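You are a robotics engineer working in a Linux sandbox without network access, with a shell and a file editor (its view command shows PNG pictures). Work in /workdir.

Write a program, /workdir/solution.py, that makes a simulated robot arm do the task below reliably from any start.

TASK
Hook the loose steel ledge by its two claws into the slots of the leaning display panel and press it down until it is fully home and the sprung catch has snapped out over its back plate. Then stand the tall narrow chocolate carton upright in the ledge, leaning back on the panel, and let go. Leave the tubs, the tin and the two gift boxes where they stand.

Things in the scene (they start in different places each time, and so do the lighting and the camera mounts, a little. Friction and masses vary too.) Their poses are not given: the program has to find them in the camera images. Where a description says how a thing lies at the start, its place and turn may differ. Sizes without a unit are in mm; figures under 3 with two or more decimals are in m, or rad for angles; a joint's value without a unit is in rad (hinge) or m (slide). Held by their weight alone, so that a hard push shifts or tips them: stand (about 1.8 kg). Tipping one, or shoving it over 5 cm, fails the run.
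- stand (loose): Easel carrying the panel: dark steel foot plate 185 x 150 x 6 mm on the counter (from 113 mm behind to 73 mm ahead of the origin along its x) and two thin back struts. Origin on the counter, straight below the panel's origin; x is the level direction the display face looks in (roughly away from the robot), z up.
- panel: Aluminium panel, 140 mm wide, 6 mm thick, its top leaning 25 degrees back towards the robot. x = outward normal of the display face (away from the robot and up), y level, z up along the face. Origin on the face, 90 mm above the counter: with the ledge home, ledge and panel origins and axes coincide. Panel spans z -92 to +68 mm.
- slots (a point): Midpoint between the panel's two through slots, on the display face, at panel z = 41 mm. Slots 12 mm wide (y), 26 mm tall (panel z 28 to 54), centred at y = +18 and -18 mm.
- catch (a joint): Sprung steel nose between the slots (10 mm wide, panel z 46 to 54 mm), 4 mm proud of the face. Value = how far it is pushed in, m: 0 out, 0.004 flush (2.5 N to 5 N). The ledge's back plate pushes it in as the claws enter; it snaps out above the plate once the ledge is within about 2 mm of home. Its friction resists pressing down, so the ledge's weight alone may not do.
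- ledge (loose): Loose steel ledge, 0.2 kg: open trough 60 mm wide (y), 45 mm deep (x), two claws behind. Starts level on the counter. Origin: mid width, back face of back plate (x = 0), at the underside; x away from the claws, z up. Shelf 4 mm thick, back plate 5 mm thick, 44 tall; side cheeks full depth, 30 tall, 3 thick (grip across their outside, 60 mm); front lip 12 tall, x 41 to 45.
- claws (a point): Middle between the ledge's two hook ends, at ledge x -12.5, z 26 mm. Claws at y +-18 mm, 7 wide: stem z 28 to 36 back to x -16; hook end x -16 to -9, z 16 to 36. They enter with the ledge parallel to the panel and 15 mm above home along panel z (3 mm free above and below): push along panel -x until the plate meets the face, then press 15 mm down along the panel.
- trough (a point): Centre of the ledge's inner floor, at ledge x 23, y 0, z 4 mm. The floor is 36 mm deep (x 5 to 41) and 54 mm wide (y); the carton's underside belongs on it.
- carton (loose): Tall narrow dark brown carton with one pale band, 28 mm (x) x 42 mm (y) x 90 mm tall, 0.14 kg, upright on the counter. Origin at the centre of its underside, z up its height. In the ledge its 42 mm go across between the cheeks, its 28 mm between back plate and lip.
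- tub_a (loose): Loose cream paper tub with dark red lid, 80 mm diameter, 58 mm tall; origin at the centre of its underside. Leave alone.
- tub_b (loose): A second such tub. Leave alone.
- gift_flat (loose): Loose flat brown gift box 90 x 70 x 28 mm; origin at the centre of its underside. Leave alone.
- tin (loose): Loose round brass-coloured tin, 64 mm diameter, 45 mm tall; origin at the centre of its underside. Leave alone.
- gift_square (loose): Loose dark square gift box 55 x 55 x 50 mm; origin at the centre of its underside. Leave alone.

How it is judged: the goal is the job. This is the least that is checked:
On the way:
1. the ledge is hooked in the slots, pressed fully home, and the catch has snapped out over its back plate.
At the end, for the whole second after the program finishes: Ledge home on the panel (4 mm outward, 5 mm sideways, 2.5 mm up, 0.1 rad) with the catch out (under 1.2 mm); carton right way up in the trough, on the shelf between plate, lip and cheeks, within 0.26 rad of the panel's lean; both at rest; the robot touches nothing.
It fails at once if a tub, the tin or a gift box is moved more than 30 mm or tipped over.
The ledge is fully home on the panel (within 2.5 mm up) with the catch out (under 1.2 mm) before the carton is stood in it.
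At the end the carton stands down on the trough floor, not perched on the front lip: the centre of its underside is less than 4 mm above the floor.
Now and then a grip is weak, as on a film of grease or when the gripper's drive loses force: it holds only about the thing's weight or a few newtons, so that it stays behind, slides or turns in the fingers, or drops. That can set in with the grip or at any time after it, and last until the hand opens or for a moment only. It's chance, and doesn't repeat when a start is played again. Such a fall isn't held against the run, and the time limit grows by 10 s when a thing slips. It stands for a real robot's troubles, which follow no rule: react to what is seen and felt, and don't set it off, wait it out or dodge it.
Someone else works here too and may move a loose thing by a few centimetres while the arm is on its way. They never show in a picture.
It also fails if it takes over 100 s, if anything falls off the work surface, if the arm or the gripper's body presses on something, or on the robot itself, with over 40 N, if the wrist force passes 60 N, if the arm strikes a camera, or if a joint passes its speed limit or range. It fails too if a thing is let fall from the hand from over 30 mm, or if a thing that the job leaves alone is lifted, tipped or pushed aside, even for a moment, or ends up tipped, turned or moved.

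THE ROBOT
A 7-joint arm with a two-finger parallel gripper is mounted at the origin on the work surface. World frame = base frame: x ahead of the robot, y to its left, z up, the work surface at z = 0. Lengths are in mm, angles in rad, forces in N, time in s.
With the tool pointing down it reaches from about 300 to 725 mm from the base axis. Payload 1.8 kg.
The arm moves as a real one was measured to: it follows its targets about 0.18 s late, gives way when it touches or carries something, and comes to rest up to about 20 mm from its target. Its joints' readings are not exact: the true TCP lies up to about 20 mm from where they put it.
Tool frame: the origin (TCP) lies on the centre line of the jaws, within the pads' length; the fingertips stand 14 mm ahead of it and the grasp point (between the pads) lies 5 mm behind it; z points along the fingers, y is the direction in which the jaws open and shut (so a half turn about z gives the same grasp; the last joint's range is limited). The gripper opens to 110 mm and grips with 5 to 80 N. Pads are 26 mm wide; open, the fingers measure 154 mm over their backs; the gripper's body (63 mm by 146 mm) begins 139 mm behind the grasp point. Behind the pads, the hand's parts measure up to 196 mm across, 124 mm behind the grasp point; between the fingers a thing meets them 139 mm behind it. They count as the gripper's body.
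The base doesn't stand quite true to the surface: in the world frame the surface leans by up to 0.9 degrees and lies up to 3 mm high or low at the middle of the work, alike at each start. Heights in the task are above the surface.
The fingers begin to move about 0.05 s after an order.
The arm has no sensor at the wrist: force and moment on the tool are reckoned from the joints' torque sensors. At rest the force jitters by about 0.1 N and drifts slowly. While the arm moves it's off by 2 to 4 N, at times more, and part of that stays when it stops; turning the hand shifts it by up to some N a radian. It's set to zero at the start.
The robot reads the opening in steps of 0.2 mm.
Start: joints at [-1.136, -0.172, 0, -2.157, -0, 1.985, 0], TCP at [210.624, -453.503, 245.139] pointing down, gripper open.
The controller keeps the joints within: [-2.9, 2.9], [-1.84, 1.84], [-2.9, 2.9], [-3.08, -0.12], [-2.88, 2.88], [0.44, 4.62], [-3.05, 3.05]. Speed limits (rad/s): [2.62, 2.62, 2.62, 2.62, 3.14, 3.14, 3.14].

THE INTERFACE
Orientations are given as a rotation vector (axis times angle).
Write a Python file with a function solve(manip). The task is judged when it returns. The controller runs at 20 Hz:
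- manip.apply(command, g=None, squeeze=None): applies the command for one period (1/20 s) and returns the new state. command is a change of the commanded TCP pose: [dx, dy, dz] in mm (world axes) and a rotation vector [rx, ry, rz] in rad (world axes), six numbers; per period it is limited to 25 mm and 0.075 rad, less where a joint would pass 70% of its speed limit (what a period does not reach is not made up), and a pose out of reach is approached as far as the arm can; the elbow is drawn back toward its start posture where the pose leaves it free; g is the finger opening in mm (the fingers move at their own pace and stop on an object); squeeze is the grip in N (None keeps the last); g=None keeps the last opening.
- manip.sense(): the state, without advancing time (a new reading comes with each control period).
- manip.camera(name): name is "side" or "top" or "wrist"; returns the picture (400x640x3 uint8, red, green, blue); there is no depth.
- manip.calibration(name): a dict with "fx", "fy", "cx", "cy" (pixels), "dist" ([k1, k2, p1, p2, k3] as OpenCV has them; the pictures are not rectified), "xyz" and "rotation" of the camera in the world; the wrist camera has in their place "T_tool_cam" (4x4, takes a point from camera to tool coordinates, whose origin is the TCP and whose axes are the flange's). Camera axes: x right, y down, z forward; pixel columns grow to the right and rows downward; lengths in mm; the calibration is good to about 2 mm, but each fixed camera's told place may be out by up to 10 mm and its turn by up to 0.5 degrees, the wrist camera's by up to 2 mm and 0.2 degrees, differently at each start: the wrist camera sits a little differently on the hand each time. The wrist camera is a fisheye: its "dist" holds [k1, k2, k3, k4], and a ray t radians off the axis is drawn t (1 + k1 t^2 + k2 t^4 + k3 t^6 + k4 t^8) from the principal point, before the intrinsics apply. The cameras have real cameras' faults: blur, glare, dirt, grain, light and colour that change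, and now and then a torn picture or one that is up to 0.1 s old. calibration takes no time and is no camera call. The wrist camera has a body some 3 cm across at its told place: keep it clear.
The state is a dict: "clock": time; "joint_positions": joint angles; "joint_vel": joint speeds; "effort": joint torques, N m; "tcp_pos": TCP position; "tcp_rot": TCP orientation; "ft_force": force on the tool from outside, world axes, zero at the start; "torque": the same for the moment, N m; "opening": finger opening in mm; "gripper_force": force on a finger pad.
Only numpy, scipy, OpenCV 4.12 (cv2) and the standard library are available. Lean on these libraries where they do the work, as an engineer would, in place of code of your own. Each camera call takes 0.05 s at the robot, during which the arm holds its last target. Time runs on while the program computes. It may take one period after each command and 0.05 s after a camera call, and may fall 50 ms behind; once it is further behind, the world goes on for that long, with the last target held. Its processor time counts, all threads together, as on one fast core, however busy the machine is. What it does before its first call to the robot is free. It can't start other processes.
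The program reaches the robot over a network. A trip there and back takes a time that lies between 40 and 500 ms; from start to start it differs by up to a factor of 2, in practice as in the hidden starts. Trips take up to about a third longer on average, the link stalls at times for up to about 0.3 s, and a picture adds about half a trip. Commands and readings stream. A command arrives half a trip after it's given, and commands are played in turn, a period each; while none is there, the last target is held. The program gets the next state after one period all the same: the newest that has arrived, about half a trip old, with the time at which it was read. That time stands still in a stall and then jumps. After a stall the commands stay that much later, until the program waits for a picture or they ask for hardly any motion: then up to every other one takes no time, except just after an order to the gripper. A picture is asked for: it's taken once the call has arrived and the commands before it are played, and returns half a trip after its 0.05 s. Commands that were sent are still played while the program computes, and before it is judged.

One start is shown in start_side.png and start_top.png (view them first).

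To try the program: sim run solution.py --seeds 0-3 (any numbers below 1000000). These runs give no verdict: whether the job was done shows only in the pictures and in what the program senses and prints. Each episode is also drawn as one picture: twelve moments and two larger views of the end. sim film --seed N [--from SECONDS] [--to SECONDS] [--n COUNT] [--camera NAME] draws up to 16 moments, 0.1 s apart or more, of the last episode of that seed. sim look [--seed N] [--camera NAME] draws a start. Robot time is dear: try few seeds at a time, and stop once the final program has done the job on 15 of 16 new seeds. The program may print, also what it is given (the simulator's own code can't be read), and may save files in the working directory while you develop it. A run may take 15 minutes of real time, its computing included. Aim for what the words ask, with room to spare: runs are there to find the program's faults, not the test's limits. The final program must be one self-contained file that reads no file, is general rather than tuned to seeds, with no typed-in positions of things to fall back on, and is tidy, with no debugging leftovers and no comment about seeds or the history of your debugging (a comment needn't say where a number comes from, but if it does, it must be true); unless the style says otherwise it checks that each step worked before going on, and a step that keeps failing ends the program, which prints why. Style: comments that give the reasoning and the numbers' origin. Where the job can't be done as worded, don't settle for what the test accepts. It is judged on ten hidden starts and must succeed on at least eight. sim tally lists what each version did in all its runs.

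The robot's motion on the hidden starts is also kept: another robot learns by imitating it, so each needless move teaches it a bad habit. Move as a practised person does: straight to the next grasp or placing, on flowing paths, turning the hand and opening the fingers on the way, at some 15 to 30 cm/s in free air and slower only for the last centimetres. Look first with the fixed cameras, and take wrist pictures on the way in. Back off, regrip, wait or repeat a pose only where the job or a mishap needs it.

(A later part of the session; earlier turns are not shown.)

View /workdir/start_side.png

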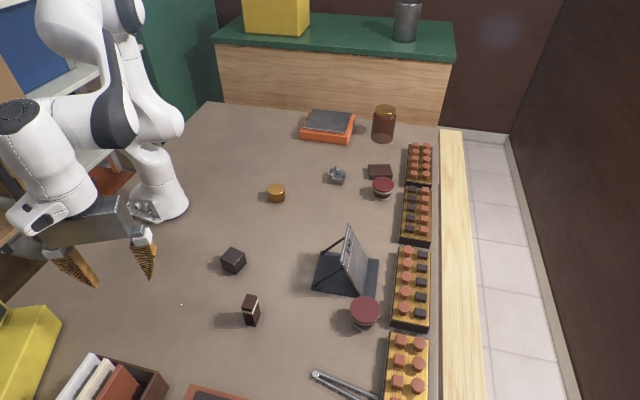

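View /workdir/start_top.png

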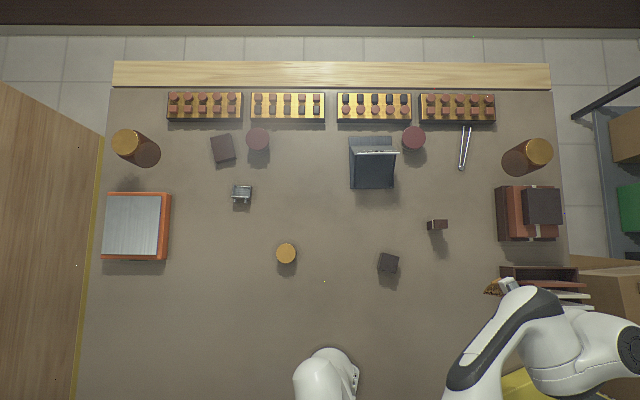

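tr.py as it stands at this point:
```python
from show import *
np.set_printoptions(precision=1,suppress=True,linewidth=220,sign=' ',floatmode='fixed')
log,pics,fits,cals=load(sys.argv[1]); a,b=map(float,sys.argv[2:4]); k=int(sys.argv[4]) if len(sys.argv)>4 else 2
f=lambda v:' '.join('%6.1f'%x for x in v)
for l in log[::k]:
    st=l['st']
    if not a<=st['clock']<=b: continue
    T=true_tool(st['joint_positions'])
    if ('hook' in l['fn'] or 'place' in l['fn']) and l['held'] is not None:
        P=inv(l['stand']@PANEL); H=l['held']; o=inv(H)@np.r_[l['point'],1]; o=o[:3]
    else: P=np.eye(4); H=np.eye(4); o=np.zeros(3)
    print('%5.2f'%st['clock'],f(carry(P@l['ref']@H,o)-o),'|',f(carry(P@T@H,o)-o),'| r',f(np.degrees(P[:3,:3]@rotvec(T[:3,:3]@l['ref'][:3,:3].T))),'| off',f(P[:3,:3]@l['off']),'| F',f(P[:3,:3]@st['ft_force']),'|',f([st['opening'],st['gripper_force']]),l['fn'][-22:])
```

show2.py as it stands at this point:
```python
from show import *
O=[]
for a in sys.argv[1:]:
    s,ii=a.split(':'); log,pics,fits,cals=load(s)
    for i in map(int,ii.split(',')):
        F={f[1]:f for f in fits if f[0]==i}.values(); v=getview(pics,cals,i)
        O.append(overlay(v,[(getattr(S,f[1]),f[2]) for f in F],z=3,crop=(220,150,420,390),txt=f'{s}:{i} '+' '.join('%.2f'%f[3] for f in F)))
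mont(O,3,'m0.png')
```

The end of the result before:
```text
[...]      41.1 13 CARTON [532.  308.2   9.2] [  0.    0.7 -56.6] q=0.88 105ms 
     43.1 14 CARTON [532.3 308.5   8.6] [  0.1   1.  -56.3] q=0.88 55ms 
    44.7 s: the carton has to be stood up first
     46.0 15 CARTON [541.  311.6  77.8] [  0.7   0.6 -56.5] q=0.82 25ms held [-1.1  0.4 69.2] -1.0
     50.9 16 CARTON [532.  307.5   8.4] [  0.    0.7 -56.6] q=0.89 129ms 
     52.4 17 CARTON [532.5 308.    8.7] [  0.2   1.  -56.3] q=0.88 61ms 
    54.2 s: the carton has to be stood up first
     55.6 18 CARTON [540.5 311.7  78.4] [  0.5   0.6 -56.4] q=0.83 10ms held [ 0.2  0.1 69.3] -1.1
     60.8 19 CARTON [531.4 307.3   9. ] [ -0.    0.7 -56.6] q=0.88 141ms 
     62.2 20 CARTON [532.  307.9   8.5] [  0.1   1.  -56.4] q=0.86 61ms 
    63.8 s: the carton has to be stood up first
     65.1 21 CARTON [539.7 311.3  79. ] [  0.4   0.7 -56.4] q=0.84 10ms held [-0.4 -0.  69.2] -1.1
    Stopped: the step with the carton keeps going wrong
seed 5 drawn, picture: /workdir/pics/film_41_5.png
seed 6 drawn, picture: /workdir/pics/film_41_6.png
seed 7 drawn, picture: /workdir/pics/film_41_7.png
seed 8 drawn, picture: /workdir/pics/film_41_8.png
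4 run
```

```bash
cd /workdir; sed -i 's/crop=(220,150,420,390)/crop=(200,100,440,380)/; s/z=3/z=2/; s/mont(O,3/mont(O,4/' show2.py; python3 show2.py 6:10,11,12,13 7:4,5,6,9,10,11,13,14,15,16,17 5:6; python3 tr.py 7 6 26 6 | cut -c1-180
```

View /workdir/m0.png

```text
 6.28  493.9 -214.2   24.1 |  491.7 -214.2   30.2 | r    0.7    0.9    0.6 | off    0.9   -1.0   -0.4 | F   -3.5    0.9    2.8 |   79.9    0.0 grasp/settle
 6.59  493.9 -214.2   24.1 |  492.1 -213.7   25.4 | r    0.7    1.0    0.7 | off    1.8   -1.2   -0.5 | F   -2.4    0.0    3.7 |   79.9    0.0 grasp/close
 6.88  -53.7 -263.8  -82.1 |  -54.5 -263.7  -80.3 | r    0.7    1.0    0.5 | off    1.5   -0.9   -1.3 | F   -0.8    0.0    4.1 |   57.9   51.0 er/bring/travel/follow
 7.19  -44.3 -263.1  -62.1 |  -54.5 -263.7  -80.3 | r    0.7    1.4    1.5 | off    2.2   -0.9   -2.2 | F   -1.6    0.1    4.9 |   57.9   51.0 er/bring/travel/follow
 7.49  -10.6 -246.1    1.9 |  -46.7 -265.4  -75.8 | r    1.0    3.9    7.9 | off    2.3   -0.8   -2.1 | F   -5.0   -1.9   -0.8 |   57.9   51.0 er/bring/travel/follow
 7.79   23.5 -187.6   47.0 |   -8.9 -256.3  -21.8 | r    1.8    6.0   11.4 | off    1.6   -0.6   -1.5 | F   -5.4   -0.5   -0.0 |   57.9   51.0 er/bring/travel/follow
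 8.08   46.1 -108.5   57.2 |   35.2 -206.0   39.3 | r    2.2    6.5   11.6 | off    1.0   -0.3   -1.1 | F   -4.8   -0.8    1.4 |   57.9   51.0 er/bring/travel/follow
 8.39   62.2  -31.3   54.6 |   50.2 -116.2   56.0 | r    3.1    7.8   10.5 | off    0.6   -0.1   -0.9 | F   -6.6   -0.1   -0.4 |   56.6   50.0 er/bring/travel/follow
 8.69   67.9   -0.6   52.0 |   60.9  -35.0   52.4 | r    1.8    4.8    4.9 | off    0.3   -0.0   -0.6 | F   -1.3    0.9   -0.5 |   56.6   50.0 er/bring/travel/follow
 8.99   68.0   -0.0   52.0 |   63.7    2.7   52.9 | r    0.4    2.3    1.2 | off    1.1   -0.3   -0.4 | F   -4.1    2.1    0.3 |   56.6   50.0 ook/enter/bring/settle
 9.59   59.7   -2.1   42.7 |   61.5   -4.7   51.2 | r    0.2    1.8    1.1 | off    2.0    0.9   -1.7 | F   -4.8    2.2   -0.4 |   56.6   50.0 hook/enter/move/follow
 9.90   45.8   -0.8   23.2 |   60.6   -2.3   47.1 | r    0.3    1.1    2.0 | off    2.7    1.9   -2.2 | F   -2.6    0.3    0.5 |   56.6   50.0 hook/enter/move/follow
10.20   28.0   -0.1   15.5 |   49.2   -1.0   27.7 | r    0.1    1.2    1.8 | off    3.0    1.7   -2.4 | F   -3.0   -0.2   -2.0 |   56.6   50.0 hook/enter/move/follow
10.49   26.0    0.0   15.5 |   30.5   -0.2   14.3 | r    0.0    2.0    0.9 | off    2.8    1.8   -1.9 | F   -2.5    1.9    0.0 |   56.6   50.0 hook/enter/settle
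11.07   22.4    0.0   15.3 |   26.2    1.8   12.0 | r    0.4    1.5    0.8 | off    2.5    1.1   -0.6 | F   -1.8    1.5   -1.0 |   56.6   50.0 hook/enter/move/follow
11.35   22.0   -0.0   15.5 |   26.6    1.8   12.3 | r    0.4    1.4    0.8 | off    2.2    0.0    0.7 | F   -0.8   -0.3   -1.9 |   56.6   50.0 hook/enter/settle
11.68   22.0   -0.0   15.5 |   27.1    1.1   13.5 | r    0.5    1.3    0.7 | off    1.7   -0.5    1.2 | F   -0.5   -1.2   -2.5 |   56.6   50.0 hook/enter/settle
11.93   22.0   -0.0   15.5 |   26.8    1.0   13.8 | r    0.5    1.3    0.7 | off   -0.3   -0.9    1.8 | F   -1.8   -0.6   -2.6 |   56.6   50.0 hook/enter/settle
12.28   22.0   -0.0   15.5 |   25.1    0.7   14.1 | r    0.5    1.3    0.7 | off   -2.0   -1.3    2.1 | F   -0.3    0.1   -2.5 |   56.6   50.0 hook/enter/settle
12.57   22.0   -0.0   15.5 |   21.9    0.3   14.2 | r    0.4    1.5    0.8 | off   -2.9   -1.6    3.1 | F   -3.2    2.0   -0.5 |   56.6   50.0 hook/enter/settle
12.86   15.0    0.0   15.5 |   20.3   -0.3   14.8 | r    0.4    1.5    0.8 | off   -2.9   -1.7    3.9 | F   -1.0    2.5   -1.7 |   56.6   50.0 hook/enter/press
13.17    6.7   -0.0   15.5 |   21.2   -0.5   16.2 | r    0.4    1.3    0.8 | off   -2.9   -1.4    4.0 | F   -1.9    1.3    0.1 |   56.6   50.0 hook/enter/press
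13.47    1.2    0.0   15.5 |   12.8   -0.4   16.5 | r    0.2    1.7    0.8 | off   -2.9   -1.0    3.4 | F   -1.2    1.2   -1.0 |   56.6   50.0 hook/enter/press
13.78   -7.4    0.0   14.7 |    4.4   -0.9   17.1 | r   -0.0    1.9    0.8 | off   -2.9   -0.6    2.5 | F   -2.6    0.9   -1.0 |   56.6   50.0 hook/press
14.07   -5.7    0.0    0.6 |    3.7   -0.9   17.0 | r    0.0    1.4    0.7 | off   -2.9   -0.6    2.5 | F    1.2    0.9   -3.4 |   56.6   50.0 hook/press
14.38   -4.6    0.0   -8.3 |    2.3   -1.0   16.4 | r    0.1    0.7    0.7 | off   -2.9   -0.6    2.5 | F   -0.1   -1.2   -0.2 |   56.6   50.0 hook/press
14.68   -4.2    0.0  -11.5 |    2.4   -1.3   11.7 | r   -0.1    0.2    0.7 | off   -2.9   -0.6    2.5 | F    0.7    0.0    0.4 |   56.6   50.0 hook/press
14.97   -3.1    0.0  -20.5 |    0.9   -1.5    2.9 | r    0.1    0.1    0.7 | off   -2.9   -0.6    2.5 | F    1.3    0.2    0.2 |   56.6   50.0 hook/press
15.22   -2.9    0.0  -22.9 |    0.7   -1.9    1.6 | r    0.1    0.1    0.7 | off   -2.9   -0.6    2.5 | F   -3.2   -0.2    0.4 |   56.6   50.0 hook/press
15.57   -2.6    0.0  -25.2 |    0.6   -1.9   -0.8 | r   -0.2   -0.1    0.6 | off   -2.9   -0.6    2.5 | F   -3.3   -0.6   14.9 |   56.6   50.1 hook/press
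16.40   -1.6   -0.7  -12.9 |   -0.5   -1.4   -3.8 | r   -0.3   -0.2    0.6 | off   -2.9   -0.6    2.5 | F   -3.9    0.5   15.5 |   56.6   50.0 ok/release/move/follow
16.70   -0.5   -1.4   -3.8 |   -0.2   -1.1   -3.1 | r   -0.1   -0.1    0.2 | off   -2.9   -0.6    2.5 | F   -4.0    0.1    2.9 |   57.2   29.5 hook/release
17.00  549.8   44.6  135.2 |  550.3   44.8  128.9 | r    0.1   -0.3   -0.3 | off   -4.0   -0.1    0.8 | F   -2.3   -0.3   -0.8 |   83.2    0.0 grasp/travel/follow
17.30  550.8   69.4  184.7 |  549.6   45.0  130.4 | r   -0.1   -3.3   -3.5 | off   -4.1   -0.3    0.8 | F   -3.3    1.3   -0.6 |   82.1    0.0 grasp/travel/follow
17.60  554.1  151.8  186.8 |  549.3   61.3  172.9 | r   -0.3   -6.7   -7.5 | off   -3.2   -0.5    0.9 | F   -3.8   -1.4   -0.5 |   82.1    0.0 grasp/travel/follow
17.89  557.3  234.3  184.9 |  544.4  139.4  198.5 | r    0.5   -8.7   -8.1 | off   -2.3   -0.4    0.5 | F   -2.7    1.2    0.2 |   82.1    0.0 grasp/travel/follow
18.20  559.7  294.8  180.1 |  546.8  221.2  192.4 | r    0.7   -6.9   -6.3 | off   -1.6   -0.3    0.3 | F   -3.1   -1.6    0.5 |   82.1    0.0 grasp/travel/follow
18.50  560.0  303.0  178.9 |  553.6  287.7  184.0 | r    0.2   -2.2   -1.8 | off   -0.9   -0.4   -0.2 | F   -2.3    0.9    0.0 |   82.1    0.0 grasp/settle
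19.13  560.3  303.0  176.6 |  564.5  300.9  177.9 | r    0.0   -0.9   -0.6 | off   -0.8   -0.1   -0.2 | F   -2.0   -0.2   -2.1 |   82.1    0.0 grasp/move/follow
19.43  563.8  303.1  144.3 |  563.7  302.3  177.5 | r   -0.2   -0.4   -0.4 | off   -2.6    0.9   -0.3 | F   -1.8    0.2   -1.3 |   82.1    0.0 grasp/move/follow
19.73  565.5  303.1  129.5 |  560.7  302.6  155.9 | r   -0.7    0.4   -0.2 | off   -2.8    1.1   -0.3 | F   -0.8    3.1    0.7 |   82.1    0.0 grasp/move/follow
20.03  565.5  303.1  129.5 |  562.6  300.8  129.3 | r   -0.9    0.8   -0.4 | off   -1.6    1.7   -0.1 | F   -1.4    0.2    0.8 |   82.1    0.0 grasp/settle
20.57  565.4  303.3  121.0 |  563.3  300.8  128.9 | r   -1.1    0.6   -0.3 | off   -0.3    3.1    0.2 | F   -2.4    1.0    1.4 |   66.5    0.0 grasp/move/follow
20.88  565.6  303.7   93.5 |  564.4  302.2  127.6 | r   -1.1    0.4   -0.3 | off    0.7    4.1    0.3 | F   -2.1    1.0    2.2 |   62.0    0.0 grasp/move/follow
21.17  565.8  303.8   77.0 |  568.0  305.0  104.6 | r   -0.9    0.3   -0.3 | off    0.5    3.8    0.2 | F   -2.6    0.7    3.2 |   62.0    0.0 grasp/move/follow
21.48  565.8  303.8   76.6 |  567.3  304.0   79.2 | r   -1.0    0.6   -0.4 | off   -0.5    3.2    0.2 | F   -2.0    1.8   -0.0 |   62.0    0.0 grasp/settle
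21.76  565.8  303.8   76.6 |  567.1  304.2   78.0 | r   -1.0    0.6   -0.5 | off   -1.0    3.2    0.1 | F   -2.1    1.8    0.4 |   62.0    0.0 grasp/close
22.02  -26.9  256.4  -79.0 |  -26.2  257.4  -79.8 | r   -1.2    0.4    0.0 | off   -1.7    2.7    0.6 | F   -0.5    0.7    2.4 |   40.4   30.0 ce/bring/travel/follow
22.38   -9.5  254.2  -42.4 |  -26.1  257.4  -79.8 | r   -1.0    1.7    1.4 | off   -2.3    2.1    0.6 | F   -1.6    1.0    0.9 |   40.4   30.0 ce/bring/travel/follow
22.68   23.3  230.7   25.5 |  -18.6  259.2  -72.3 | r    0.0    5.7    6.0 | off   -2.2    1.7    0.6 | F   -4.9    1.7   -2.7 |   40.4   30.0 ce/bring/travel/follow
22.97   46.3  169.4   70.9 |   20.1  257.4  -16.3 | r    2.0    7.5    8.7 | off   -1.8    1.4    0.6 | F   -3.5    1.7   -0.1 |   40.4   30.0 ce/bring/travel/follow
23.27   53.5   89.8   82.4 |   54.9  213.3   55.2 | r    2.7    7.8    8.4 | off   -1.5    1.0    0.4 | F   -2.4    0.8    1.4 |   40.4   30.0 ce/bring/travel/follow
23.57   49.5   18.1   70.4 |   65.9  127.3   82.0 | r    2.0    8.6    7.5 | off   -1.4    0.8    0.2 | F   -1.9    1.6    0.3 |   40.4   30.0 ce/bring/travel/follow
23.87   46.0   -1.4   62.0 |   64.5   44.3   76.1 | r    0.5    5.0    3.8 | off   -1.4    0.8    0.1 | F   -2.1    0.9    0.3 |   40.4   30.0 ce/bring/travel/follow
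24.18   46.0   -1.5   62.0 |   48.3   -1.8   62.0 | r   -0.6    2.3    1.0 | off   -2.9    1.3   -0.2 | F   -1.1    1.3    1.0 |   40.4   30.0 place/bring/settle
24.88  527.1   43.6  235.4 |  525.9   49.9  233.5 | r   -0.6    1.9    0.9 | off   -1.9    1.4   -0.7 | F   -1.3    0.2   -0.3 |   40.4   30.0 wn/bring/travel/follow
25.18  521.6   -6.4  231.2 |  526.5   45.2  234.3 | r   -0.8    0.9    2.5 | off   -1.1    1.1    0.2 | F   -0.5    2.6   -2.9 |   40.4   30.0 wn/bring/travel/follow
25.48  513.1  -84.7  215.3 |  526.9    3.1  233.6 | r   -1.2   -0.3    3.2 | off   -1.0    0.9    0.2 | F   -0.1    4.0    0.9 |   40.4   30.0 wn/bring/travel/follow
25.77  505.0 -158.9  184.3 |  514.1  -79.4  221.6 | r   -1.2   -0.1    3.2 | off   -0.9    0.7    0.1 | F   -2.9    2.4   -2.2 |   40.4   30.0 wn/bring/travel/follow
```

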